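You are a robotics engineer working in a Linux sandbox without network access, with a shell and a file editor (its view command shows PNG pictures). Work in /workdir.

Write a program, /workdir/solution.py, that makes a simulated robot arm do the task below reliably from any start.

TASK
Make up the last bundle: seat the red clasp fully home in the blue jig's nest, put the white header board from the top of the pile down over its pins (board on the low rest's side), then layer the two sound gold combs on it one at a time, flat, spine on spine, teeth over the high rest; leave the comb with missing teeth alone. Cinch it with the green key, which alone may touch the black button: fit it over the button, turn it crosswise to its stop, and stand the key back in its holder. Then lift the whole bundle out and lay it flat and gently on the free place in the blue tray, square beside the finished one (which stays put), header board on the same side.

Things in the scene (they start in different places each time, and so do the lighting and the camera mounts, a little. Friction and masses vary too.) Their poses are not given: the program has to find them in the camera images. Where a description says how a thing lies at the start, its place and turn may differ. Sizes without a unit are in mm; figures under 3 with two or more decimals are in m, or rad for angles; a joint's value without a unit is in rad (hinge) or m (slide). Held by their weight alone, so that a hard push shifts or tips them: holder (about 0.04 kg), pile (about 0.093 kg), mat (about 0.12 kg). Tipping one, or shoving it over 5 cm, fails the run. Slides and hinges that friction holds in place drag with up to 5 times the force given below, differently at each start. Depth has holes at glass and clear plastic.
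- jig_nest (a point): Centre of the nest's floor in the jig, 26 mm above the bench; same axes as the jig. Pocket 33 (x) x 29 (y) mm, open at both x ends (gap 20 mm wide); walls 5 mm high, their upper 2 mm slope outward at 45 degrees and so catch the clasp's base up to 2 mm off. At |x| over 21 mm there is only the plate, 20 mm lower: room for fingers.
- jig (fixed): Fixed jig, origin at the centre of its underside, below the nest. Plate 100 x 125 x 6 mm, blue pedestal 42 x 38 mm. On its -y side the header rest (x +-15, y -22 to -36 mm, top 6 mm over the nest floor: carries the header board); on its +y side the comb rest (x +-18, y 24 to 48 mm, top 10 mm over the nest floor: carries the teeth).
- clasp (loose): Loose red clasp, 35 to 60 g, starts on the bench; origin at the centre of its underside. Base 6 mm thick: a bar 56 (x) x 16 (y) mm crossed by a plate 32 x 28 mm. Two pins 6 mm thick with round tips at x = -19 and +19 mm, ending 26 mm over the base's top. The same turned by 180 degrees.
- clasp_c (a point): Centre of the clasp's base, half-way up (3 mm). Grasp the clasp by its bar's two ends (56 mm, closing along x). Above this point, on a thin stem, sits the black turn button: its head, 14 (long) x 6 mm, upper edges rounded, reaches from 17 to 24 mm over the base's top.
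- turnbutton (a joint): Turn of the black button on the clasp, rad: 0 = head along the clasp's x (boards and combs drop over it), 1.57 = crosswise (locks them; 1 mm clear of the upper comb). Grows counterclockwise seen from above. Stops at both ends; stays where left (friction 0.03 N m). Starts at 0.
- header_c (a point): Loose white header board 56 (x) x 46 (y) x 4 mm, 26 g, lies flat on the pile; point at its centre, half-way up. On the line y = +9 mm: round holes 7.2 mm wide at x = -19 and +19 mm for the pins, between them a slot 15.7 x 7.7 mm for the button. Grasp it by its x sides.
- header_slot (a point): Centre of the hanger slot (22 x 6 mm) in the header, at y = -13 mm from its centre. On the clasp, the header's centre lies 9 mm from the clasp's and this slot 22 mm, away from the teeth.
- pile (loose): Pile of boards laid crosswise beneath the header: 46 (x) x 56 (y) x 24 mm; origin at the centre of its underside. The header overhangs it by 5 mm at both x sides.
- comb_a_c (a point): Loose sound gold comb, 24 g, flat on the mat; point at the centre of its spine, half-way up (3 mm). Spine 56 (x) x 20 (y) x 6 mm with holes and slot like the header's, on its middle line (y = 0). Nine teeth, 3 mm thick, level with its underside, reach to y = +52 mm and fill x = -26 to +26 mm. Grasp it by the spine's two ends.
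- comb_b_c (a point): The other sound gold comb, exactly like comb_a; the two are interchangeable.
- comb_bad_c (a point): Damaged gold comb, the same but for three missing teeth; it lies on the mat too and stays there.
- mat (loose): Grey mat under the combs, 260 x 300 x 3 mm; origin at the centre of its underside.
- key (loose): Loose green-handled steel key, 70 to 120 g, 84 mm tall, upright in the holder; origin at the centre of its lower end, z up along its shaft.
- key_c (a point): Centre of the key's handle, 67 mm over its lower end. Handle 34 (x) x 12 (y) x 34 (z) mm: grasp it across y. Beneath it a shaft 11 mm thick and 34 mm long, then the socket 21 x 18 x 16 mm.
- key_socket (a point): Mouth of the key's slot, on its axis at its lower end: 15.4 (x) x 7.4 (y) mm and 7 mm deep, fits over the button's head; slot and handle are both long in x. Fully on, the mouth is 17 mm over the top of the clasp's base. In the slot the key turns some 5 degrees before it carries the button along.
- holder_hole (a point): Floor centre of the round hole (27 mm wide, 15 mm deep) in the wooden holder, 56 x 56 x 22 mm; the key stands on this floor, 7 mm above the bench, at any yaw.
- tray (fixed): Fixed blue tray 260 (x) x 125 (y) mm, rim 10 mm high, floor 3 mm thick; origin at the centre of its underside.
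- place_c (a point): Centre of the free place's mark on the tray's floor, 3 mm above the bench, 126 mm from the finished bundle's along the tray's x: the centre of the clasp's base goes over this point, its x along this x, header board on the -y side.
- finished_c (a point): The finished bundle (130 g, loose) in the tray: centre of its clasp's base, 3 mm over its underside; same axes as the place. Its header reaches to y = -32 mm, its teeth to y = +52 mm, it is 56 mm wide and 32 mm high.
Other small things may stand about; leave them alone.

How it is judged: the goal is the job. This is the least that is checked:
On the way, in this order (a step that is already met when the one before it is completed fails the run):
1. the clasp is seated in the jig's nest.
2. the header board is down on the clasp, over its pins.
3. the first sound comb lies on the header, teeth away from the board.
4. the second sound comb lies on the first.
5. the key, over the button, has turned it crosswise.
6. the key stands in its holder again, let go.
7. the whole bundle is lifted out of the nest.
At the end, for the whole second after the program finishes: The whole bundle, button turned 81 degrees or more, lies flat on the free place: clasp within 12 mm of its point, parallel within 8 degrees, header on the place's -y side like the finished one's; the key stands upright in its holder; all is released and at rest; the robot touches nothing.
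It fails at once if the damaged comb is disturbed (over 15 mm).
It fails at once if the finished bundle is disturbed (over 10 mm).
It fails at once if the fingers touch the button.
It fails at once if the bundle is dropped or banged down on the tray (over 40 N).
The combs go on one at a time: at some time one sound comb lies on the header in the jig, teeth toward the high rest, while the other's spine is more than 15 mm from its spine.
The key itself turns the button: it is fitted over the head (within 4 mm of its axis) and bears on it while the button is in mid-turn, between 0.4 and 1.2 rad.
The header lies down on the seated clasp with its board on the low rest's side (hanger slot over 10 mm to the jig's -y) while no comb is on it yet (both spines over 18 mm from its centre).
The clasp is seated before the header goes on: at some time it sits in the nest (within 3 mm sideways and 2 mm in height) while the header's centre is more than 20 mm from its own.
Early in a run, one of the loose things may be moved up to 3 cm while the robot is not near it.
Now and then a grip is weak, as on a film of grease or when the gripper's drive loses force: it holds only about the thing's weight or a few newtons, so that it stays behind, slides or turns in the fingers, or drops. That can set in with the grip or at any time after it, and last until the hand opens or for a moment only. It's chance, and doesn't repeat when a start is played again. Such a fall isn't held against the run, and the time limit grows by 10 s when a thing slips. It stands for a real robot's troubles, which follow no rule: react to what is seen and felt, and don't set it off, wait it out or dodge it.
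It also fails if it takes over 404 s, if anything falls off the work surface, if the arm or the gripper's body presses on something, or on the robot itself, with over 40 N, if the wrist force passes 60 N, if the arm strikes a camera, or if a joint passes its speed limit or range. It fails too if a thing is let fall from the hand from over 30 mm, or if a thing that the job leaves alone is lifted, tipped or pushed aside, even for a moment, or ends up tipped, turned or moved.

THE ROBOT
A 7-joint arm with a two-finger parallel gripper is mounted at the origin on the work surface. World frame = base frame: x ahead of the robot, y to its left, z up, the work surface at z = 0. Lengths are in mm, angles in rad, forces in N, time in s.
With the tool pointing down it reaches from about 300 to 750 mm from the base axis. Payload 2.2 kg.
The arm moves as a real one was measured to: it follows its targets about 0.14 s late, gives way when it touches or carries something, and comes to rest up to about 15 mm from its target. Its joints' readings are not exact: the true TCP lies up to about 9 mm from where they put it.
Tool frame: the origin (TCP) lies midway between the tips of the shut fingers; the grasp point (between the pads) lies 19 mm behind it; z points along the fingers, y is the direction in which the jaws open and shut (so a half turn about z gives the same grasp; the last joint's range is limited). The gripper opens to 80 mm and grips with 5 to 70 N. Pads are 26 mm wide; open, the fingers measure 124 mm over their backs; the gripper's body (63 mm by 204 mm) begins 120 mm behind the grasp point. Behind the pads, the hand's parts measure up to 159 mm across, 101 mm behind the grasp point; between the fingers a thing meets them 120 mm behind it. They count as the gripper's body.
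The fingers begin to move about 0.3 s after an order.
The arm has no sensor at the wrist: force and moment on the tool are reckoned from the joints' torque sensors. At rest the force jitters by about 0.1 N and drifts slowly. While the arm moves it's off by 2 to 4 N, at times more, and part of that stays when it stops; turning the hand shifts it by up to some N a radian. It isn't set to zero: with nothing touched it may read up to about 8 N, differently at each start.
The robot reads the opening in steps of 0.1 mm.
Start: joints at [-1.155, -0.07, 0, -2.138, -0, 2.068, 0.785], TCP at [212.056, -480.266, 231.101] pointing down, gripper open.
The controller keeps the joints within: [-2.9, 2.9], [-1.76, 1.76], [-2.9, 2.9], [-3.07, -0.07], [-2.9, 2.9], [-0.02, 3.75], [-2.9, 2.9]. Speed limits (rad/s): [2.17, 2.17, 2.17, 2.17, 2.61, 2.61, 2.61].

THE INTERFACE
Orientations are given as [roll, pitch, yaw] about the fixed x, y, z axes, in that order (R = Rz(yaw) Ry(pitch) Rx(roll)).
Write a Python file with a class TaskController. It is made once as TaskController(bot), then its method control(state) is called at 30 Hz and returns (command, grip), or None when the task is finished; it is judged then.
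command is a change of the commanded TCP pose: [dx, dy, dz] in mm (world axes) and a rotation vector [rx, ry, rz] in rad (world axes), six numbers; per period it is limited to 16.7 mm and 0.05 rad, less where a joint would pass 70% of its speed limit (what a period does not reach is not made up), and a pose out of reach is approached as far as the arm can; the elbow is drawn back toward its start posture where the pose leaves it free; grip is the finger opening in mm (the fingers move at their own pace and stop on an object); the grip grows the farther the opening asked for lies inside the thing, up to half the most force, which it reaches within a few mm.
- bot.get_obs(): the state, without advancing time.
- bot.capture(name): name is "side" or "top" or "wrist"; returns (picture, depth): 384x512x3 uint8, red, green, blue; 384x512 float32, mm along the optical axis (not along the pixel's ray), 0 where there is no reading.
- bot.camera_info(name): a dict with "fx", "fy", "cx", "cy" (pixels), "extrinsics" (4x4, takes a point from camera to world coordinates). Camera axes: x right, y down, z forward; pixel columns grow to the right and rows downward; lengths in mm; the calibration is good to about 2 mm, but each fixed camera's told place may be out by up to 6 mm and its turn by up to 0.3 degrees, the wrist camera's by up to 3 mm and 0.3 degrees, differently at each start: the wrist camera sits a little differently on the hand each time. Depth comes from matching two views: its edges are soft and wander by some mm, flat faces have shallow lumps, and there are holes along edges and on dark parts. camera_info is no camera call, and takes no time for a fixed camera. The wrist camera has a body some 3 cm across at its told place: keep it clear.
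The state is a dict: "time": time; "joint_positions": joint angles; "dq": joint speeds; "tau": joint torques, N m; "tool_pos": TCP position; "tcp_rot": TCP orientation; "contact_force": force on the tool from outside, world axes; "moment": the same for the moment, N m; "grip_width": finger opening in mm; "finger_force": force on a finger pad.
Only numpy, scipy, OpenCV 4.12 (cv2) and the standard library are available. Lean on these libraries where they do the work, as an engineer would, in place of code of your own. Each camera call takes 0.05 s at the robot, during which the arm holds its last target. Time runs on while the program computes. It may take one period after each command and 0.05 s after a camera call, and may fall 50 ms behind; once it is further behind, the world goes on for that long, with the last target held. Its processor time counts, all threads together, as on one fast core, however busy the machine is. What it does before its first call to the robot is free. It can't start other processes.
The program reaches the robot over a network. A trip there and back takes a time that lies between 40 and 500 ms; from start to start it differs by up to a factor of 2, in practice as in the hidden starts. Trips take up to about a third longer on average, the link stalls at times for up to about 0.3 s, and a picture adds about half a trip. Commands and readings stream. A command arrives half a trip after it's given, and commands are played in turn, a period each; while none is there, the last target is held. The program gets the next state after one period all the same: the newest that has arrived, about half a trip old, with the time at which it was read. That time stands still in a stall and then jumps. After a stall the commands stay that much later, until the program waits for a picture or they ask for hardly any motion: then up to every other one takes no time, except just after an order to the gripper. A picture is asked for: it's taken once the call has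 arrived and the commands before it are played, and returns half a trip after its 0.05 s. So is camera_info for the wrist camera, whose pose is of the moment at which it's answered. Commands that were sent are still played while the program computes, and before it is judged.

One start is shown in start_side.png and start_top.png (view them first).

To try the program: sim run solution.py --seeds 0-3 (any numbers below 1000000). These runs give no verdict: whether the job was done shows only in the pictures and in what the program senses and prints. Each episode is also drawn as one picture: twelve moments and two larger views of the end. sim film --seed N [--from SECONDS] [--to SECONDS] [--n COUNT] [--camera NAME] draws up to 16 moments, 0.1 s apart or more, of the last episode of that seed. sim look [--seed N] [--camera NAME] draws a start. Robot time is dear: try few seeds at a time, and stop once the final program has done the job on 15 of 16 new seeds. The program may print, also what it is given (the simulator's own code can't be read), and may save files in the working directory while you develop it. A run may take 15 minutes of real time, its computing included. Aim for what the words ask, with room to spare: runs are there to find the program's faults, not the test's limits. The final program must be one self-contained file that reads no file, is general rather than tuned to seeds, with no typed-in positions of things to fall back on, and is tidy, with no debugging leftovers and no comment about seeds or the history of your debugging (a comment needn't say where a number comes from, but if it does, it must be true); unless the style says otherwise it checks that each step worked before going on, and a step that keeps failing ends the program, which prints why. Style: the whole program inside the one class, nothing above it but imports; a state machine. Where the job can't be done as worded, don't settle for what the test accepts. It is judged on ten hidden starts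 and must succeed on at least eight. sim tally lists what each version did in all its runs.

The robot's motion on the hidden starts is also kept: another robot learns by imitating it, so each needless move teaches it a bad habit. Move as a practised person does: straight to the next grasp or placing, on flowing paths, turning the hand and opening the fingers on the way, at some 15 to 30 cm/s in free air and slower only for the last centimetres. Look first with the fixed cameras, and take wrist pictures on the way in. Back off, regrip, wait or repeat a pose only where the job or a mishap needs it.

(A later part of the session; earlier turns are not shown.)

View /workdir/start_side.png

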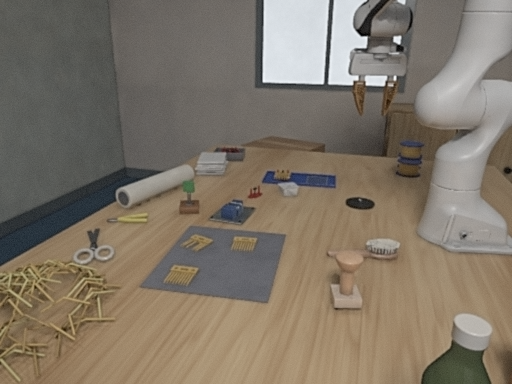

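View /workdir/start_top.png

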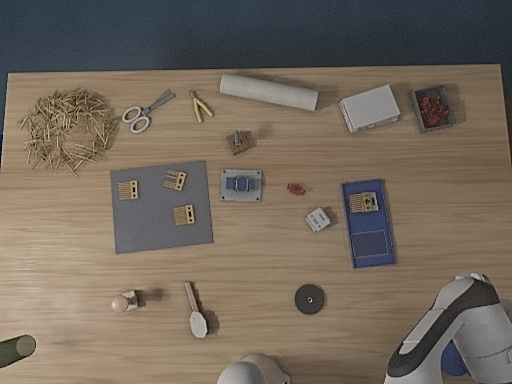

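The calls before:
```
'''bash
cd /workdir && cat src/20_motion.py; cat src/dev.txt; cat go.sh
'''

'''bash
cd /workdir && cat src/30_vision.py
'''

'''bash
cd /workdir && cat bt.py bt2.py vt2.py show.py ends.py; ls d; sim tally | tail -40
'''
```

```text
    # ------------------------------------------------------------------ arm servo

    def kinematics(self, q):
        """Tool pose, and the Jacobians (mm, rad) of the TCP and of the flange."""
        T, axes, origins = np.eye(4), [], []
        for (a, d, twist), angle in zip(self.LINKS, q):
            ca, sa, c, s = 1 - abs(twist), twist, np.cos(angle), np.sin(angle)
            T = T @ [[c, -s, 0, a], [s * ca, c * ca, -sa, -d * sa], [s * sa, c * sa, ca, d * ca], [0, 0, 0, 1]]
            axes.append(T[:3, 2])
            origins.append(T[:3, 3])
        tcp, flange = (np.vstack([np.cross(axes, T[:3, 3] + length * T[:3, 2] - origins).T, np.transpose(axes)])
                       for length in (self.TOOL_LENGTH, self.FLANGE_LENGTH))
        return T @ self.pose([0, 0, self.TOOL_LENGTH], -np.pi / 4), tcp, flange

    def hand_pose(self, aim):
        """Tool pose for an aim [x, y, z, yaw, pitch]; pitch is about the closing axis, 0 pointing down."""
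        T = self.pose(aim)
        T[:3, :3] = Rotation.from_euler("ZXY", [aim[3], np.pi, aim[4]]).as_matrix()
        return T

    def read_hand(self, state):
        T = self.pose(state["tool_pos"])
        T[:3, :3] = Rotation.from_euler("xyz", state["tcp_rot"]).as_matrix()
        return T

    def statics(self, flange):
        """The joints' compliance and their steady load, from the flange's Jacobian."""
        jacobian = np.vstack([flange[:3] / 1000, flange[3:]])
        give = np.linalg.inv(np.diag(self.JOINT_SPRING) + jacobian.T @ np.diag(self.HAND_SPRING) @ jacobian)
        weight = self.SAG_FORCE + (0 if self.held is None else self.step.weight)
        return give, self.FRICTION_BIAS + weight * jacobian[2]

    def dynamics(self, flange, velocity):
        """The joint torques that damping and inertia take up as the model's velocity changes to the given one."""
        jacobian = np.vstack([flange[:3] / 1000, flange[3:]])
        damping = np.diag(self.JOINT_DAMPING) + jacobian.T @ np.diag(self.HAND_DAMPING) @ jacobian
        inertia = np.diag(self.JOINT_INERTIA) + self.HAND_MASS * jacobian[:3].T @ jacobian[:3]
        return damping @ velocity + inertia @ (velocity - self.velocity) * self.RATE

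    def sync_model(self):
        """With the arm at rest and all commands played, restart the model and the aim from the readings."""
        hand, tcp, flange = self.kinematics(self.now["joint_positions"])
        give, load = self.statics(flange)
        q = self.now["joint_positions"] + np.linalg.lstsq(tcp, 0.7 * self.trim, rcond=None)[0]
        self.sliding = np.clip((np.linalg.solve(give, self.q_command - q) - load) / self.FRICTION, -1, 1)
        self.q_model = self.q_command - give @ (load + self.FRICTION * self.sliding)
        self.goals.extend([self.kinematics(self.q_model)[0]] * self.goals.maxlen)
        self.trim = self.difference(self.goals[-1], hand)
        self.aim[:3] = hand[:3, 3]
        self.smoothed[:] = np.r_[self.aim, self.difference(self.goals[-1], self.hand_pose(self.aim))]
        self.velocity = np.zeros(7)

    def update_trim(self):
        """While the hand moves slowly, take up what is left between the readings and the goals sent a lag ago."""
        ticks = int(self.lag * self.RATE)
        hand = self.read_hand(self.now)
        errors = np.array([self.difference(goal, hand) for goal in list(self.goals)[-ticks - 9:-ticks + 4:3]])
        if np.ptp(errors[:, :3], axis=0).max() < 18 and np.ptp(errors[:, 5]) < 0.08:
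            change = np.clip(self.trim, errors.min(0) - self.TRIM_SLACK, errors.max(0) + self.TRIM_SLACK) - self.trim
            self.trim = np.clip(self.trim + 0.1 * self.trim_axes * change, -self.TRIM_LIMIT, self.TRIM_LIMIT)

    def servo(self):
        """The command that brings the hand to self.aim.

        The arm acts as springs pulling joints against dry friction. A model of it is moved along
        the aim, and the command leads the model by the stretch that friction and sag call for.
        """
        self.update_trim()
        self.smoothed[0] += 0.42 * (np.r_[self.aim, self.trim] - self.smoothed[0])
        self.smoothed[1] += 0.42 * (self.smoothed[0] - self.smoothed[1])
        self.goals.append(self.shifted(self.hand_pose(self.smoothed[1, :5]), self.smoothed[1, 5:]))
        T, tcp, flange = self.kinematics(self.q_model)
        give, load = self.statics(flange)
        advance = np.linalg.lstsq(tcp, self.difference(self.goals[-1], T), rcond=None)[0]
        load, self.velocity = load + self.dynamics(flange, advance * self.RATE), advance * self.RATE
        commanded, commanded_tcp, _ = self.kinematics(self.q_command)
        elbow, commanded_elbow = null_space(tcp)[:, 0], null_space(commanded_tcp)[:, 0]
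        elbow_pull = self.ELBOW_PULL * (self.q_start - self.q_command)

        def outcome(swing):
            dq = advance + swing * elbow
            sliding = np.clip(self.sliding + np.clip(dq / self.REVERSAL, -0.4, 0.4), -1, 1)
            return dq, sliding, self.q_model + dq + give @ (load + self.FRICTION * sliding) - self.q_command

        dq, self.sliding, change = outcome(brentq(lambda s: commanded_elbow @ (outcome(s)[2] - elbow_pull), -1, 1, xtol=1e-7))
        change[6] = np.clip(self.q_command[6] + change[6], -self.WRIST_LIMIT, self.WRIST_LIMIT) - self.q_command[6]
        twist = commanded_tcp @ change
        change /= max(1, np.linalg.norm(twist[:3]) / 16, np.linalg.norm(twist[3:]) / 0.049, max(abs(change) / self.JOINT_STEP))
        self.q_model, self.q_command = self.q_model + dq, self.q_command + change
        return self.difference(self.kinematics(self.q_command)[0], commanded)

    # ------------------------------------------------------------------ moves (generators: one yield per period)

    def pause(self, seconds):
        for _ in range(round(seconds * self.RATE)):
            yield

    def wait_until(self, condition, seconds):
        for _ in self.pause(seconds):
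            if condition():
                return True
            yield
        return False

    def duration(self, delta):
        """Time for a smooth stroke at the free-air speeds."""
        length, turn = np.linalg.norm(delta[:3]), np.linalg.norm(delta[3:])
        cruise = max(length / self.SPEED, turn / self.TURN_SPEED)
        return cruise + self.RAMP * np.clip(cruise / 0.1, 0.1, 1) ** 0.2

    def blend(self, strokes):
        """The aims, period by period, of overlapping smooth strokes (delta, start time, duration)."""
        times = np.arange(1, max(start + span for _, start, span in strokes) * self.RATE + 1) / self.RATE
        path = np.tile(self.aim, (len(times), 1))
        for delta, start, span in strokes:
            ramp = np.minimum(times - start, start + span - times) / min(self.RAMP, span / 2)
            progress = np.cumsum(np.sin(np.pi / 2 * np.clip(ramp, 0, 1)) ** 1.5)
            path += np.outer(progress / progress[-1], delta)
        return path

    def follow(self, path):
        for aim in path:
            self.aim = aim.copy()
            yield

    def glide(self, goal, seconds=None):
        delta = goal - self.aim
        yield from self.follow(self.blend([(delta, 0, seconds or self.duration(delta))]))

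    def brake(self):
        """Run out smoothly from a stroke that was broken off."""
        pace = 0.36 * (self.aim - self.smoothed[1, :5])
        yield from self.follow(self.aim + np.outer(np.cumsum(np.linspace(0.9, 0.1, 8)), pace))

    def clear_heights(self, path):
        """For each aim of a path, the height at which the hand and its load pass over all that stands near."""
        loaded = self.held is not None
        key_top = 22 if loaded and self.step.part == "key" else 91
        key = self.apply(self.known["holder"], [(x, y, key_top) for x in (-15, 15) for y in (-15, 15)])
        pins = self.apply(self.known["jig"], [(x, 0, 58 if self.step_index else 36) for x in (-19, 19)])
        # A load is lifted straight out of its own place, in case it stays behind.
        place = [self.picked_from[:3, 3] + [0, 0, min(self.step.top, 25)]] if loaded else []
        things = np.vstack([self.skyline, pins, key, *place])
        near = cdist(path[:, :2], things[:, :2]) < 66
        return np.max(near * things[:, 2], axis=1) + loaded * self.step.grip_at[2] + 11

    def travel(self, goal):
        """Up, across and down in one flowing move, as low and as rounded as the things on the way allow."""
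        across = (goal - self.aim) * (1 - self.UP)

        def clear(path):
            under_way = (cdist(path * self.SWEEP, [self.aim * self.SWEEP, goal * self.SWEEP]) > [1.5, 5]).all(1)
            return np.all((path[:, 2] > self.clear_heights(path) - 4) | ~under_way)

        top = max(self.aim[2], goal[2], self.clear_heights(np.linspace(self.aim, goal, 40)).max())
        up, down = (top - self.aim[2]) * self.UP, (goal[2] - top) * self.UP
        rise, cross, sink = (self.duration(delta) for delta in (up, across, down))
        cross = max(cross, abs(self.wrist_angle(goal) - self.wrist_angle(self.aim)) / 1.6 + self.RAMP)
        for start in np.linspace(0, rise, 9):
            strokes = [(up, 0, rise), (across, start, cross)]
            if clear(self.blend(strokes)):
                break
        for overlap in np.linspace(cross, 0, 14):
            path = self.blend(strokes + [(down, start + cross - overlap, max(sink, overlap))])
            if clear(path):
                break
        self.trim_axes = self.NO_AXES
        yield from self.follow(path)

    def close_in(self, goal, clear_height):
        """Down to goal, lining up on the way while still above clear_height."""
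        across, down = (goal - self.aim) * (1 - self.UP), (goal - self.aim) * self.UP
        cross, sink = self.duration(across), 0.65 + abs(down[2]) / 130
        start = 0
        if np.linalg.norm(across * self.SWEEP) > 4:
            start = max(0, 0.85 * cross - sink * np.clip((self.aim[2] - clear_height) / max(1, -down[2]), 0, 1))
        self.trim_axes = self.ALL_AXES
        yield from self.follow(self.blend([(across, 0, cross), (down, start, sink)]))

    def lower_until_stopped(self, lowest, speed, lead):
        """Lower the aim toward a height until the hand has come to rest; returns the hand's height.

        The aim stays within lead of the hand, which bounds the push to about 0.6 N for each mm of lead.
        """
        heights = deque(maxlen=8)
        self.trim_axes = self.NO_AXES
        aims = deque([np.inf], maxlen=int(self.lag * self.RATE) + 3)
        while True:
            height = self.now["tool_pos"][2]
            self.aim[2] = min(self.aim[2], max(self.aim[2] - speed / self.RATE, height - lead, lowest))
            aims.append(self.aim[2])
            if self.fresh:
                heights.append(height)
            if len(heights) == heights.maxlen and heights[0] - height < 0.25 and aims[0] - aims[-1] < 0.5:
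                return height
            yield

    def wrist_angle(self, aim):
        """The last joint's angle at an aim."""
        return np.arctan2(aim[1], aim[0]) + np.pi / 4 - aim[3]

    def reachable_yaws(self, point, yaw, period, spare=0.0):
        """The hand yaws, equal to yaw but for multiples of period, that the last joint allows at a point."""
        yaws = self.wrap(yaw, period) + period * np.arange(-2, 3)
        return [y for y in yaws if abs(self.wrist_angle([*point[:3], y])) < self.WRIST_RANGE + spare]

    def wrist_view(self, settle):
        """Let the hand come to rest and take a wrist picture. Its round trip also tells the link's delay."""
        self.trim_axes = self.NO_AXES
        yield from self.pause(settle)
        asked = self.now["time"]
        picture, depth = self.bot.capture("wrist")
        self.now = self.bot.get_obs()
        self.trips.append((self.now["time"] - asked - 0.05) / 1.7)
        self.lag = np.clip(np.median(self.trips), 0.04, 0.7) + 0.13
        self.sync_model()
        hand = self.read_hand(self.now)
        view = self.make_view(picture, depth, self.wrist_info, hand @ self.mount)
        view.hand = hand
        return view


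import pickle,traceback
Base=TaskController
def ps(T): return np.r_[T[:3,3],Rotation.from_matrix(T[:3,:3]).as_euler('xyz',degrees=True)]
class TaskController(Base):
    def __init__(s,bot):
        np.set_printoptions(precision=1,suppress=True,linewidth=170)
        s.L=[];s.V=[];s.F=[];s.E=[];s.T=[];super().__init__(bot);s.id='%.2f'%bot.camera_info('top')['extrinsics'][0,3];print('ID',s.id)
    def say(s,*a): s.T.append(' '.join(map(str,('%.1f'%s.now['time'],)+a)))
    def enter(s,st):
        s.say('==',s.step.name,st,'w %.1f f %.0f'%(s.now['grip_width'],s.now['finger_force']),s.grip_feel,s.now['tool_pos']);s.E.append((len(s.L),s.step_index,st));super().enter(st)
    def make_view(s,*a):
        s.V.append(a);return super().make_view(*a)
    def fit(s,view,kind,start,**k):
        T,a=super().fit(view,kind,start,**k);s.F.append((len(s.V)-1,kind,start.copy(),T.copy(),a,k,s.state,s.step_index,getattr(view,'hand',None)))
        if a>.55 or len(s.F)<2 or s.F[-2][:2]!=s.F[-1][:2]:s.say('   fit',len(s.V)-1,kind,'%.2f'%a,ps(T),'d',s.difference(T,start)*[1,1,1,57,57,57],'inhand',(np.linalg.inv(getattr(view,'hand',np.eye(4)))@T)[:3,3],'dq %.3f'%abs(s.now['dq']).max())
        return T,a
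    def lower_until_stopped(s,lowest,*a,**k):
        e=lambda:s.difference(s.read_hand(s.now),s.hand_pose(s.aim))*[1,1,1,57,57,57]
        e0=e();f=s.now['contact_force'];h=yield from super().lower_until_stopped(lowest,*a,**k)
        s.say('   lower',e0,e(),'over lowest %.1f'%(h-lowest),'dF',s.now['contact_force']-f,'trim',s.trim[:3],'lag %.2f'%s.lag);return h
    def control(s,st):
        try:r=super().control(st)
        except Exception:print(traceback.format_exc());r=None
        if r is None or len(s.L)%300==299:
            pickle.dump(dict(L=s.L,V=s.V,F=s.F,E=s.E,mount=s.mount),open('/workdir/d/r%s.pk'%s.id,'wb'));open('/workdir/d/r%s.txt'%s.id,'w').write('\n'.join(s.T+['mount '+str(s.mount[:3,3])])+'\n')
        if r is not None:s.L.append((st,s.aim.copy(),s.trim.copy(),r,s.q_command,s.q_model,s.sliding))
        return r
cd /workdir; cat src/[0-9]*.py > solution.py; cat solution.py src/dev.txt $2 > dev.py
sim run dev.py --seeds $1 | tee d/last.txt | grep -v -e drawn -e printed -e ' ID '
awk '/^seed [0-9]+:/{s=$2;sub(":","",s)} / ID /{system("mv d/r"$2".pk d/run"s".pk; mv d/r"$2".txt d/run"s".txt")}' d/last.txt
```

```text
    # ------------------------------------------------------------------ geometry

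    @staticmethod
    def pose(xyz, yaw=0.0):
        """Level pose as a 4x4 matrix."""
        c, s = np.cos(yaw), np.sin(yaw)
        return np.array([[c, -s, 0, xyz[0]], [s, c, 0, xyz[1]], [0, 0, 1, xyz[2]], [0, 0, 0, 1.0]])

    @staticmethod
    def yaw_of(T):
        return np.arctan2(T[1, 0], T[0, 0])

    @staticmethod
    def tilt_of(T):
        return np.arccos(np.clip(T[2, 2], -1, 1))

    @staticmethod
    def wrap(angle, period=2 * np.pi):
        return (angle + period / 2) % period - period / 2

    @staticmethod
    def apply(T, points):
        return np.asarray(points) @ T[:3, :3].T + T[:3, 3]

    @staticmethod
    def shifted(T, step):
        """T moved by [dx, dy, dz, rx, ry, rz] in world axes, turning about its own origin."""
        out = T.copy()
        out[:3, :3] = cv2.Rodrigues(np.array(step[3:6], float))[0] @ T[:3, :3]
        out[:3, 3] += step[:3]
        return out

    @staticmethod
    def difference(A, B):
        """The step that shifts B onto A."""
        return np.r_[A[:3, 3] - B[:3, 3], Rotation.from_matrix(A[:3, :3] @ B[:3, :3].T).as_rotvec()]

    # ------------------------------------------------------------------ models of the things

    def build_models(self):
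        """Each thing as upright prisms (outline, bottom, top, colour, edges to fit), in drawing order.

        Origins lie on the underside, on the button's axis for the parts of the bundle.
        Outlines run counterclockwise, those of holes clockwise.
        """
        def box(x0, x1, y0, y1):
            return np.array([[x0, y0], [x1, y0], [x1, y1], [x0, y1]], float)

        def disc(x, y, r):
            a = np.arange(16) * np.pi / 8
            return np.c_[x + r * np.cos(a), y + r * np.sin(a)]

        def holes(bevel):
            slot = box(-1, 1, -1, 1) * [7.85 + bevel, 3.85 + bevel]
            return [hole[::-1] for hole in (disc(-19, 0, 3.6 + bevel), disc(19, 0, 3.6 + bevel), slot)]

        red, black, white, shade = (140, 55, 52), (35, 35, 35), (165, 165, 162), (110, 110, 108)
        gold, steel, green = (165, 138, 78), (140, 140, 138), (65, 112, 68)
        blue, tray_blue, mark_blue = (58, 77, 115), (58, 76, 135), (58, 68, 95)
        half_cross = np.array([[16, -14], [16, -8], [28, -8], [28, 8], [16, 8], [16, 14]], float)
        spine, board = box(-28, 28, -10, 10), box(-28, 28, -32, 14)
        models = {
            "clasp": [(np.r_[half_cross, -half_cross], 0, 6, red, "outline"),
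                      (disc(-19, 0, 3), 6, 31, red, None), (disc(19, 0, 3), 6, 31, red, None),
                      (box(-6.7, 6.7, -2.7, 2.7), 24, 29, black, "outline")],
            "header": [(board, 1, 4, white, "outline")]
                      + [(h, 0, 4, shade, "top") for h in holes(0.45) + [box(-11.5, 11.5, -25.5, -18.5)[::-1]]],
            "comb": [(box(x - 1, x + 1, 48, 52), 0, 3, gold, None) for x in self.TEETH]
                    + [(box(x - 1.8, x + 1.8, 10, 48), 0, 3, gold, "sides") for x in self.TEETH]
                    + [(spine, 0, 6, gold, "outline")] + [(h, 0, 6, (70, 62, 45), "outline") for h in holes(0.2)],
            "key": [(box(-10.3, 10.3, -8.7, 8.7), 0, 16, steel, "outline"), (disc(0, 0, 5.5), 16, 50, steel, None),
                    (box(-17, 17, -6, 6), 50, 84, green, "rounded")],
            "holder": [(disc(0, 0, 13.7)[::-1], 7, 22, black, "top")],
            "plate": [(box(-49, 49, -57.5, 65.6), 0, 6, steel, "top")]
                     + [(disc(x, y, 3.7), 6, 8, black, "outline") for x in (-41, 41) for y in (-49.5, 56.8)],
            "mark": [(box(-50, 50, -58, 54), 0, 0, tray_blue, None), (box(-37.5, 37.5, -51.5, 51.5), 0, 0, steel, "top"),
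                     (box(-34, 34, -48.5, 48.5), 0, 0, mark_blue, "top")],
        }
        models["jig"] = [*models["plate"], (box(-21, 21, -19, 19), 6, 26, blue, None),
                         (box(-15, 15, -36, -22), 6, 32, blue, "top"), (box(-18, 18, 24, 48), 6, 36, blue, "top"),
                         *[(box(-16.5, 16.5, y - 2, y + 2), 29, 31, white, None) for y in (-16.5, 16.5)]]
        models["bundle"] = [(board, 6, 10, white, None), (box(-25, 25, 10, 47), 12, 13, (80, 68, 45), None),
                            *[(outline, z0 + 16, z1 + 16, *rest) for outline, z0, z1, *rest in models["comb"][:-3]],
                            (box(-3, 3, -7, 7), 23, 29, black, None)]
        models["tray"] = [(box(-67, 193, -62.5, 62.5), 0, 7, tray_blue, None), *models["mark"][1:],
                          (box(-28, 28, -42, 42) + [self.PLACE_PITCH, 0], 6, 16, (150, 135, 100), None)]
        return models

    def edge_samples(self, kind, eye):
        """Points on the model's edges as seen from eye (model frame), and the edges' directions there.

        Of a side that faces the eye, "top" takes the upper edge, "rounded" the lower and "outline" both;
        "sides" takes only a tooth's two long edges.
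        """
        points, directions = [], []
        for outline, bottom, top, _, edges in self.models[kind]:
            if edges is None:
                continue
            radius = 3.0 if edges == "rounded" else 0.0
            outline, bottom, top = outline - radius * np.sign(outline), bottom + radius, top - radius
            ends = np.roll(outline, -1, 0)
            facing = np.sum((ends - outline)[:, ::-1] * [1, -1] * (eye[:2] - outline), 1) > 0
            heights = {"top": [top], "outline": [bottom, top]}.get(edges, [bottom])
            lines = []
            for i, (a, b) in enumerate(zip(outline, ends)):
                if edges != "sides" or a[0] == b[0]:
                    lines += [(np.array([*a, z]), np.array([*b, z])) for z in (heights if facing[i] else [top])]
                if edges == "rounded" and facing[i] != facing[i - 1]:
                    lines.append((np.array([*a, bottom]), np.array([*a, top])))
            for a, b in lines:
                length = np.linalg.norm(b - a)
                n = 4 if edges == "sides" else max(1, int(min(length / 1.2, 2.5 * np.sqrt(length))))
                points.append(a + np.outer((np.arange(n) + 1) / (n + 1), b - a))
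                directions.append(np.tile((b - a) / length, (n, 1)))
                if radius:
                    outward = np.cross(b - a, a - eye)
                    points[-1] += radius * outward / np.linalg.norm(outward) * np.sign(outward @ (a - [0, 0, (bottom + top) / 2]))
        return np.vstack(points), np.vstack(directions)

    def face_samples(self, kind):
        """Points well inside the model's upper faces, where depth can be trusted."""
        patches = {"clasp": [(-12, 12, 6, 11, 6), (-12, 12, -11, -6, 6)],
                   "header": [(-23, 23, -15, -8, 4), (-23, 23, 8, 10, 4), (16, 23, -28, -16, 4), (-23, -16, -28, -16, 4)],
                   "comb": [(-23, 23, 6.5, 7, 6), (-23, 23, -7, -6.5, 6)],
                   "bundle": [(9, 14, -7, 7, 22), (-14, -9, -7, 7, 22), (-23, 23, -29, -27, 10)],
                   "key": [(-12, 12, -1, 1, 84)],
                   "holder": [(-9, 9, 19, 22, 22), (-9, 9, -22, -19, 22), (19, 22, -9, 9, 22), (-22, -19, -9, 9, 22)],
                   "plate": [(35, 44, -40, 48, 6), (-44, -35, -40, 48, 6), (-30, 30, 58, 61, 6), (-30, 30, -53, -46, 6)],
                   "mark": [(-30, 30, -45, 45, 0)]}["plate" if kind == "jig" else kind]
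        return np.array([(x, y, z) for x0, x1, y0, y1, z in patches
                         for x in np.linspace(x0, x1, 7) for y in np.linspace(y0, y1, 5)])

    # ------------------------------------------------------------------ pictures

    def make_view(self, picture, depth, info, camera):
        """A picture with its camera, its depth and the colour channels that are worked on."""
        rgb = cv2.GaussianBlur(picture.astype(np.float32), (0, 0), 0.8)
        return SimpleNamespace(rgb=rgb, tones=self.tones(rgb), depth=depth, camera=camera,
                               focal=np.array([info["fx"], info["fy"]]), centre=np.array([info["cx"], info["cy"]]))

    def top_view(self, picture, depth, info):
        """The top picture, balanced so that the bench has its usual colour."""
        gain = self.BENCH_COLOUR / np.median(picture[90:330, 60:400].reshape(-1, 3), 0)
        return self.make_view(picture * gain, depth, info, np.array(info["extrinsics"]))

    @staticmethod
    def tones(rgb):
        """Brightness, redness and yellowness on a log scale, which shadows hardly tint."""
        mix = np.array([[0.2, 0.2, 0.2], [1, -1, 0], [0, 1, -1]], np.float32)
        return cv2.transform(cv2.log(rgb.astype(np.float32) + 20), mix)

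    def project(self, view, points):
        """Pixels and depths of world points."""
        p = (np.asarray(points) - view.camera[:3, 3]) @ view.camera[:3, :3]
        return p[..., :2] / p[..., 2:] * view.focal + view.centre, p[..., 2]

    def rays(self, view, pixels):
        xy = (np.asarray(pixels) - view.centre) / view.focal
        return xy @ view.camera[:3, :2].T + view.camera[:3, 2]

    def point_cloud(self, view):
        pixels = np.dstack(np.meshgrid(np.arange(view.depth.shape[1]), np.arange(view.depth.shape[0])))
        return view.camera[:3, 3] + self.rays(view, pixels) * cv2.medianBlur(view.depth, 3)[..., None]

    def on_level(self, view, pixels, z):
        """World points at height z that are seen at the pixels."""
        ray = self.rays(view, pixels)
        return view.camera[:3, 3] + ray * (z - view.camera[2, 3]) / ray[..., 2:]

    @staticmethod
    def sample(image, pixels, mode=cv2.INTER_LINEAR):
        grid = np.asarray(pixels, np.float32)
        out = cv2.remap(image, grid.reshape(len(grid), -1, 2), None, mode, borderMode=cv2.BORDER_REPLICATE)
        return out.reshape(grid.shape[:-1] + image.shape[2:])

    def blobs(self, view, colour, z, area):
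        """Centres, at height z and within reach, of the patches of a colour whose area (mm^2) is in range."""
        light, red, yellow = cv2.split(view.tones)
        if colour == "gold":
            on_grey = cv2.medianBlur(np.uint8(abs(yellow) < 0.1), 41) > 0
            masks = [(yellow > 0.15) & on_grey, yellow > 0.12, yellow > 0.2]
        elif colour == "white":
            masks = [(abs(red + yellow) < level) & (light > np.median(light)) for level in (0.12, 0.2)]
        else:
            strength, levels = {"red": (red, (0.3, 0.42)), "green": (np.minimum(-red, yellow - 0.1), (-0.03, 0.04)),
                                "blue": (-red - yellow, (0.05, 0.15, 0.28))}[colour]
            masks = [strength > level for level in levels]
        found = []
        for mask in masks:
            _, _, stats, centres = cv2.connectedComponentsWithStats(
                cv2.morphologyEx(np.uint8(mask), cv2.MORPH_CLOSE, np.ones((3, 3))))
            points = self.on_level(view, centres[1:], z)
            sizes = stats[1:, cv2.CC_STAT_AREA] * (self.project(view, points)[1] / view.focal[0]) ** 2
            in_reach = (points[:, 0] > 170) & (np.hypot(points[:, 0], points[:, 1]) < 820)
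            found.extend(points[(sizes > area[0]) & (sizes < area[1]) & in_reach])
        return [p for i, p in enumerate(found) if all(np.linalg.norm(p - other) > 22 for other in found[:i])]

    def draw(self, view, kind, T, scale, ground):
        """The model drawn on a plain ground, at the picture's size times scale, and the drawing's corner pixel."""
        prisms = [[(self.project(view, self.apply(T, np.c_[p[0], np.full(len(p[0]), z)]))[0] + 0.5) * scale
                   for z in p[1:3]] for p in self.models[kind]]
        middle, radius = cv2.minEnclosingCircle(np.float32(np.vstack([ring for prism in prisms for ring in prism])))
        corner, size = np.round(np.array(middle) - radius - 1), np.full(2, int(2 * radius) + 3)
        canvas = np.full((size[1] * 4, size[0] * 4, 3), ground, np.uint8)
        for rings, (outline, _, _, colour, _) in zip(prisms, self.models[kind]):
            low, high = (np.int32((ring - corner) * 4) for ring in rings)
            if cv2.contourArea(np.float32(outline), True) > 0:
                for side in np.stack([low, high, np.roll(high, 1, 0), np.roll(low, 1, 0)], 1):
                    cv2.fillConvexPoly(canvas, side, [0.8 * c for c in colour])
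            cv2.fillPoly(canvas, [high], colour)
        small = cv2.resize(canvas, tuple(size), interpolation=cv2.INTER_AREA)
        return self.tones(cv2.GaussianBlur(small, (0, 0), 0.7)), corner

    def match(self, view, kind, near, reach, yaws):
        """Best level pose of a thing within reach (mm) of a point and among yaws, with its correlation."""
        pixel, distance = self.project(view, near)
        per_mm = view.focal[0] / distance
        scale = 0.5 if per_mm > 1 else 1.0
        tones = cv2.resize(view.tones, None, fx=scale, fy=scale, interpolation=cv2.INTER_AREA)
        radius = max(np.linalg.norm(prism[0], axis=1).max() for prism in self.models[kind])
        around = pixel + per_mm * (0.8 * radius + 8) * np.c_[np.cos(np.arange(44)), np.sin(np.arange(44))]
        ground = np.median(self.sample(view.rgb, around), 0)
        slack = int(reach * per_mm * scale) + 1

        def attempt(yaw):
            template, corner = self.draw(view, kind, self.pose(near, yaw), scale, ground)
            size = (template.shape[1] + 2 * slack, template.shape[0] + 2 * slack)
            window = cv2.warpAffine(tones, np.c_[np.eye(2), slack - corner], size,
                                    flags=cv2.INTER_NEAREST, borderMode=cv2.BORDER_REPLICATE)
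            _, score, _, at = cv2.minMaxLoc(cv2.matchTemplate(window, template, cv2.TM_CCOEFF_NORMED))
            return score, yaw, at

        rough = max(map(attempt, yaws))[1]
        score, yaw, at = max(map(attempt, rough + np.radians([-6, -4, -2, 0, 2, 4, 6])))
        return self.pose(self.on_level(view, pixel + (np.array(at) - slack) / scale, near[2]), yaw), score

    def edge_profiles(self, view, kind, T, span):
        """The model's visible edge points, their pixels and normals, and the contrast up to span pixels across."""
        points, directions = self.edge_samples(kind, self.apply(np.linalg.inv(T), view.camera[:3, 3]))
        pixels, distance = self.project(view, self.apply(T, points))
        along = self.project(view, self.apply(T, points + directions))[0] - pixels
        normals = along[:, ::-1] * [1, -1] / np.linalg.norm(along, axis=1, keepdims=True)
        nearest = cv2.erode(np.where(view.depth > 0, view.depth, np.float32(1e4)), np.ones((5, 5)))
        seen = self.sample(nearest, pixels, cv2.INTER_NEAREST) > distance - self.RELIEF.get(kind, 13)
        seen &= np.all((pixels > 6) & (pixels < np.array(view.depth.shape[::-1]) - 7), 1)
        offsets = np.arange(-span - 1, span + 1.01, 0.25)
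        profile = self.sample(view.rgb, pixels[:, None] + offsets[:, None] * normals[:, None], cv2.INTER_CUBIC)
        slope = profile[:, 4:] - profile[:, :-4]
        grey = slope.mean(2, keepdims=True)
        contrast = np.linalg.norm(grey + 2.5 * (slope - grey), axis=2)
        return points[seen], pixels[seen], normals[seen], offsets[2:-2], contrast[seen]

    def find_edges(self, view, kind, T, span):
        """For the model's visible edge points: the points, the edge pixels found within span, normals, weights."""
        points, pixels, normals, offsets, contrast = self.edge_profiles(view, kind, T, span)
        peaks = (contrast[:, 1:-1] >= contrast[:, 2:]) & (contrast[:, 1:-1] > contrast[:, :-2])
        contrast, offsets = contrast[:, 1:-1] * peaks, offsets[1:-1]
        best = np.argmax(contrast * np.exp(-0.5 * (offsets / (0.7 * span)) ** 2), 1)
        weights = np.clip((contrast[np.arange(len(best)), best] - 4) / 12, 0, 1)
        return points, pixels + offsets[best, None] * normals, normals, weights

    def snap(self, view, kind, T, span):
        """T slid sideways, by up to span pixels, to where most of its edges meet contrast."""
        _, _, normals, offsets, contrast = self.edge_profiles(view, kind, T, span)
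        shifts = np.mgrid[-span:span + 1, -span:span + 1].reshape(2, -1).T
        shifts = shifts[np.linalg.norm(shifts, axis=1) <= span]
        index = np.rint((normals @ shifts.T - offsets[0]) / (offsets[1] - offsets[0])).astype(int)
        votes = np.take_along_axis(np.sqrt(np.minimum(contrast, 30)), index, 1).sum(0)
        pixel = self.project(view, T[:3, 3])[0] + shifts[np.argmax(votes)]
        return self.shifted(T, np.r_[self.on_level(view, pixel, T[2, 3]) - T[:3, 3], 0, 0, 0])

    def face_depths(self, view, kind, T, within=12):
        """Points on the model's faces that are in sight, and the depths read there."""
        points = self.face_samples(kind)
        pixels, distance = self.project(view, self.apply(T, points))
        depths = self.sample(view.depth, pixels, cv2.INTER_NEAREST)
        seen = abs(depths - distance) < within
        return points[seen], depths[seen]

    def at_depth(self, view, kind, T, within):
        """T moved along the line of sight, by less than within, to where the depth picture has it."""
        face, depths = self.face_depths(view, kind, T, within)
        if len(face) < 10:
            return T
        face = self.apply(T, face)
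        ratio = np.median(depths / self.project(view, face)[1])
        return self.shifted(T, np.r_[(ratio - 1) * (face.mean(0) - view.camera[:3, 3]), 0, 0, 0])

    def fit(self, view, kind, start, tilt=(0.003, 0.003), turn=0.3, slack=10):
        """Refine a pose on a wrist picture's edges and depth. Returns it with the share of edges that agree."""
        start = self.snap(view, kind, self.at_depth(view, kind, start, 12), slack)
        step, agreement = np.zeros(6), 0.0
        stiffness = block_diag(np.eye(3) / 10, start[:3, :3].T / np.array([*tilt, turn])[:, None])
        for span in (4, 3, 2, 2):
            T = self.shifted(start, step)
            points, found, normals, weights = self.find_edges(view, kind, T, span)
            face, depths = self.face_depths(view, kind, T)
            if len(points) < 20:
                return T, 0.0
            both = np.vstack([points, face])

            def residuals(x):
                pixels, distance = self.project(view, self.apply(self.shifted(start, x), both))
                across = np.sum((pixels[:len(points)] - found) * normals, 1)
                deeper = distance[len(points):] - depths
                # arcsinh keeps stray edges and depth lumps from pulling the fit
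                return np.concatenate([weights * np.arcsinh(2 * across) / 2,
                                       np.arcsinh(deeper) * 4 / np.sqrt(len(face) + 10), stiffness @ x])

            result = least_squares(residuals, step, x_scale=[1, 1, 1, 0.02, 0.02, 0.02], max_nfev=12, ftol=1e-4)
            step = result.x
            agrees = (weights > 0.15) & (abs(result.fun[:len(points)]) < 0.8 * weights)
            agrees = (cdist(points[:, :2], points[agrees, :2]) < 0.01).any(1)    # one of a side's two edges will do
            upright = abs(normals[:, 0]) > abs(normals[:, 1])
            agreement = min(agrees[group].sum() / (group.sum() + 1) for group in (upright, ~upright))
        return self.shifted(start, step), agreement

    def levelled(self, view, T):
        """T with its z axis square to the bench as this picture's depth shows it."""
        points = self.point_cloud(view)[::4, ::4]
        points = points[(view.tones[::4, ::4, 1:].sum(2) > 0.2) & (abs(points[..., 2]) < 14)]
        if len(points) < 1000:
            return self.pose(T[:3, 3], self.yaw_of(T))
        basis = np.c_[points[:, :2] - T[:2, 3], np.ones(len(points))]
        slope = least_squares(lambda x: basis @ x - points[:, 2], [0, 0, np.median(points[:, 2])],
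                              lambda x: basis.copy(), loss="cauchy").x
        return self.shifted(self.pose(T[:3, 3], self.yaw_of(T)), [0, 0, 0, slope[1], -slope[0], 0])

    def search(self, view, kind):
        """Poses in the top picture that look like a thing of this kind, best first, with their correlation."""
        colour, seen_at, z, area, period = {
            "clasp": ("red", 8, 0, (400, 3000), 180), "header": ("white", 28, 24, (1200, 5000), 360),
            "comb": ("gold", 7, 3, (600, 5000), 360), "key": ("green", 75, 7, (80, 2000), 180),
            "jig": ("blue", 30, 0, (500, 6000), 360), "tray": ("blue", 5, 3, (15000, 45000), 360)}[kind]
        yaws, found = np.radians(np.arange(0, period, 12)), []
        for centre in self.blobs(view, colour, seen_at, area):
            near = np.r_[centre[:2], z]
            if kind == "tray":
                found.append(self.match_tray(view, near, yaws))
            else:
                found.append(self.match(view, kind, near, {"jig": 45, "comb": 38}.get(kind, 18), yaws))
        found.sort(key=lambda f: -f[1])
        return [f for i, f in enumerate(found) if all(np.linalg.norm((f[0] - T)[:3, 3]) > 40 for T, _ in found[:i])]

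    def match_tray(self, view, near, yaws):
        """Pose of the free place's mark, turned like the finished bundle, and that bundle's correlation."""
        mark, _ = self.match(view, "tray", near, 85, yaws)
        finished, score = self.match(view, "bundle", self.apply(mark, [self.PLACE_PITCH, 0, 0]), 22,
                                     self.yaw_of(mark) + np.array([0, np.pi]))
        return mark @ self.pose([0, 0, 0], np.pi * (finished[:3, 0] @ mark[:3, 0] < 0)), score

    def teeth_shares(self, view, T):
        """How gold each tooth's place looks, compared with the spine."""
        def yellowness(points):
            return self.sample(view.tones, self.project(view, self.apply(T, points))[0])[..., 2]

        teeth = yellowness([[(x, y, 3) for y in range(22, 44, 3)] for x in self.TEETH]).mean(1)
        return teeth / yellowness([(x, y, 6) for x in self.TEETH for y in (-6, 7)]).mean()
```

```text
from vt2 import *
ims=[]
for n in sys.argv[1:]:
    D=load(n);seen={}
    for f in D['F']:
        if f[6]=='approach' and f[1]=='bundle' and f[4]>seen.get(f[0],[0]*5)[4]:seen[f[0]]=f
    for f in seen.values():
        v=C.make_view(*D['V'][f[0]]);print(n,f[4],np.degrees(C.button_turn(v,f[3])));ims.append(overlay(v,[(f[1],f[3])],60,480))
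grid(ims[:16],4,'pics/a.png')
from vt2 import *
import glob
for n in sorted(int(f[5:-3]) for f in glob.glob('d/run*.pk')):
    D=load(n);seen={}
    for f in D['F']:
        if f[1]=='bundle' and f[4]>seen.get(f[0],[.6]*5)[4]:seen[f[0]]=f
    s=[round(np.degrees(C.button_turn(C.make_view(*D['V'][f[0]]),f[3]))) for f in seen.values()]
    m=[f for f in D['F'] if f[1]=='mark'];e=''
    if m and D['F'][-1][6]=='release':
        f=list(seen.values())[-1];v=C.make_view(*D['V'][f[0]]);M,a=C.fit(v,'mark',m[-1][3]);F=max((C.fit(v,'bundle',M@C.pose([x,-10,0])) for x in(-126,126)),key=lambda x:x[1])
        e=(ps(np.linalg.inv(M)@f[3])[[0,1,2,5]],ps(np.linalg.inv(M)@F[0])[[0,1,2,5]],round(F[1],2))
    print(n,s,*e)
from u import *
import os,sys
os.system('cat src/[0-9]*.py > solution.py')
from solution import TaskController as TC
C=TC.__new__(TC);C.models=C.build_models()
s=open('vt.py').read();exec(s[s.index('def overlay'):])
def load(n): return pickle.load(open(f'd/run{n}.pk','rb'))
from vt2 import *
D=load(sys.argv[1]);ims=[]
sel=[int(x) for x in sys.argv[2].split(',')] if len(sys.argv)>2 else range(1,len(D['V']))
for i in sel:
    v=C.make_view(*D['V'][i]);im=overlay(v,[(f[1],f[3]) for f in D['F'] if f[0]==i],int(sys.argv[3]) if len(sys.argv)>3 else 125,640 if len(sel)<7 else 480,(265,215));cv2.putText(im,str(i),(5,25),0,.8,(0,0,255),2);ims.append(im)
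grid(ims,3 if len(sel)<7 else 4,'pics/a.png')
import cv2,glob,sys,os,numpy as np
a=[]
for n in sys.argv[1:]:
    im=cv2.imread(max(glob.glob(f'pics/film_*_{n}.png'),key=os.path.getmtime))[675:];im=cv2.resize(im,None,fx=.8,fy=.8,interpolation=cv2.INTER_AREA);cv2.putText(im,n,(5,50),0,1,(0,0,255),2);a.append(im)
if len(a)%2:a.append(a[0]*0)
cv2.imwrite('pics/e.png',np.vstack([np.hstack(a[i:i+2]) for i in range(0,len(a),2)]))
exp1.pk
exp2_303.pk
exp2_321.pk
last.txt
run0.pk
run0.txt
run1.pk
run1.txt
run10.pk
run10.txt
run11.pk
run11.txt
run12.pk
run12.txt
run13.pk
run13.txt
run14.pk
run14.txt
run15.pk
run15.txt
run16.pk
run16.txt
run17.pk
run17.txt
run18.pk
run18.txt
run19.pk
run19.txt
run2.pk
run2.txt
run20.pk
run20.txt
run21.pk
run21.txt
run22.pk
run22.txt
run3.pk
run3.txt
run4.pk
run4.txt
run5.pk
run5.txt
run6.pk
run6.txt
run7.pk
run7.txt
run8.pk
run8.txt
run9.pk
run9.txt
s0_1219.pk
s1_4450.pk
version 1, cap0.py: 2 runs, on seeds 0-1; peak wrist force 0 N, highest fall 0 mm, largest shift of a thing to be left alone 0 mm
version 2, exp1.py: 1 runs, on seeds 0; peak wrist force 2 N, highest fall 0 mm, largest shift of a thing to be left alone 0 mm
version 3, exp2.py: 2 runs, on seeds 0-1; peak wrist force 1 N, highest fall 0 mm, largest shift of a thing to be left alone 0 mm
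version 4, dev.py: 1 runs, on seeds 0; peak wrist force 9 N, highest fall 0 mm, largest shift of a thing to be left alone 0 mm
version 5, dev.py: 1 runs, on seeds 0; peak wrist force 16 N, highest fall 0 mm, largest shift of a thing to be left alone 0 mm
version 6, dev.py: 4 runs, on seeds 0-3; peak wrist force 12 N, highest fall 0 mm, largest shift of a thing to be left alone 0 mm
version 7, dev.py: 4 runs, on seeds 0-3; peak wrist force 12 N, highest fall 0 mm, largest shift of a thing to be left alone 0 mm
version 8, dev.py: 4 runs, on seeds 0-3; peak wrist force 12 N, highest fall 0 mm, largest shift of a thing to be left alone 0 mm
version 9, dev.py: 4 runs, on seeds 3-6; peak wrist force 12 N, highest fall 1 mm, largest shift of a thing to be left alone 0 mm
version 10, dev.py: 8 runs, on seeds 7-14; peak wrist force 10 N, highest fall 0 mm, largest shift of a thing to be left alone 0 mm
version 11, dev.py: 8 runs, on seeds 15-22; peak wrist force 12 N, highest fall 6 mm, largest shift of a thing to be left alone 0 mm
The program as it stands hasn't run.
```

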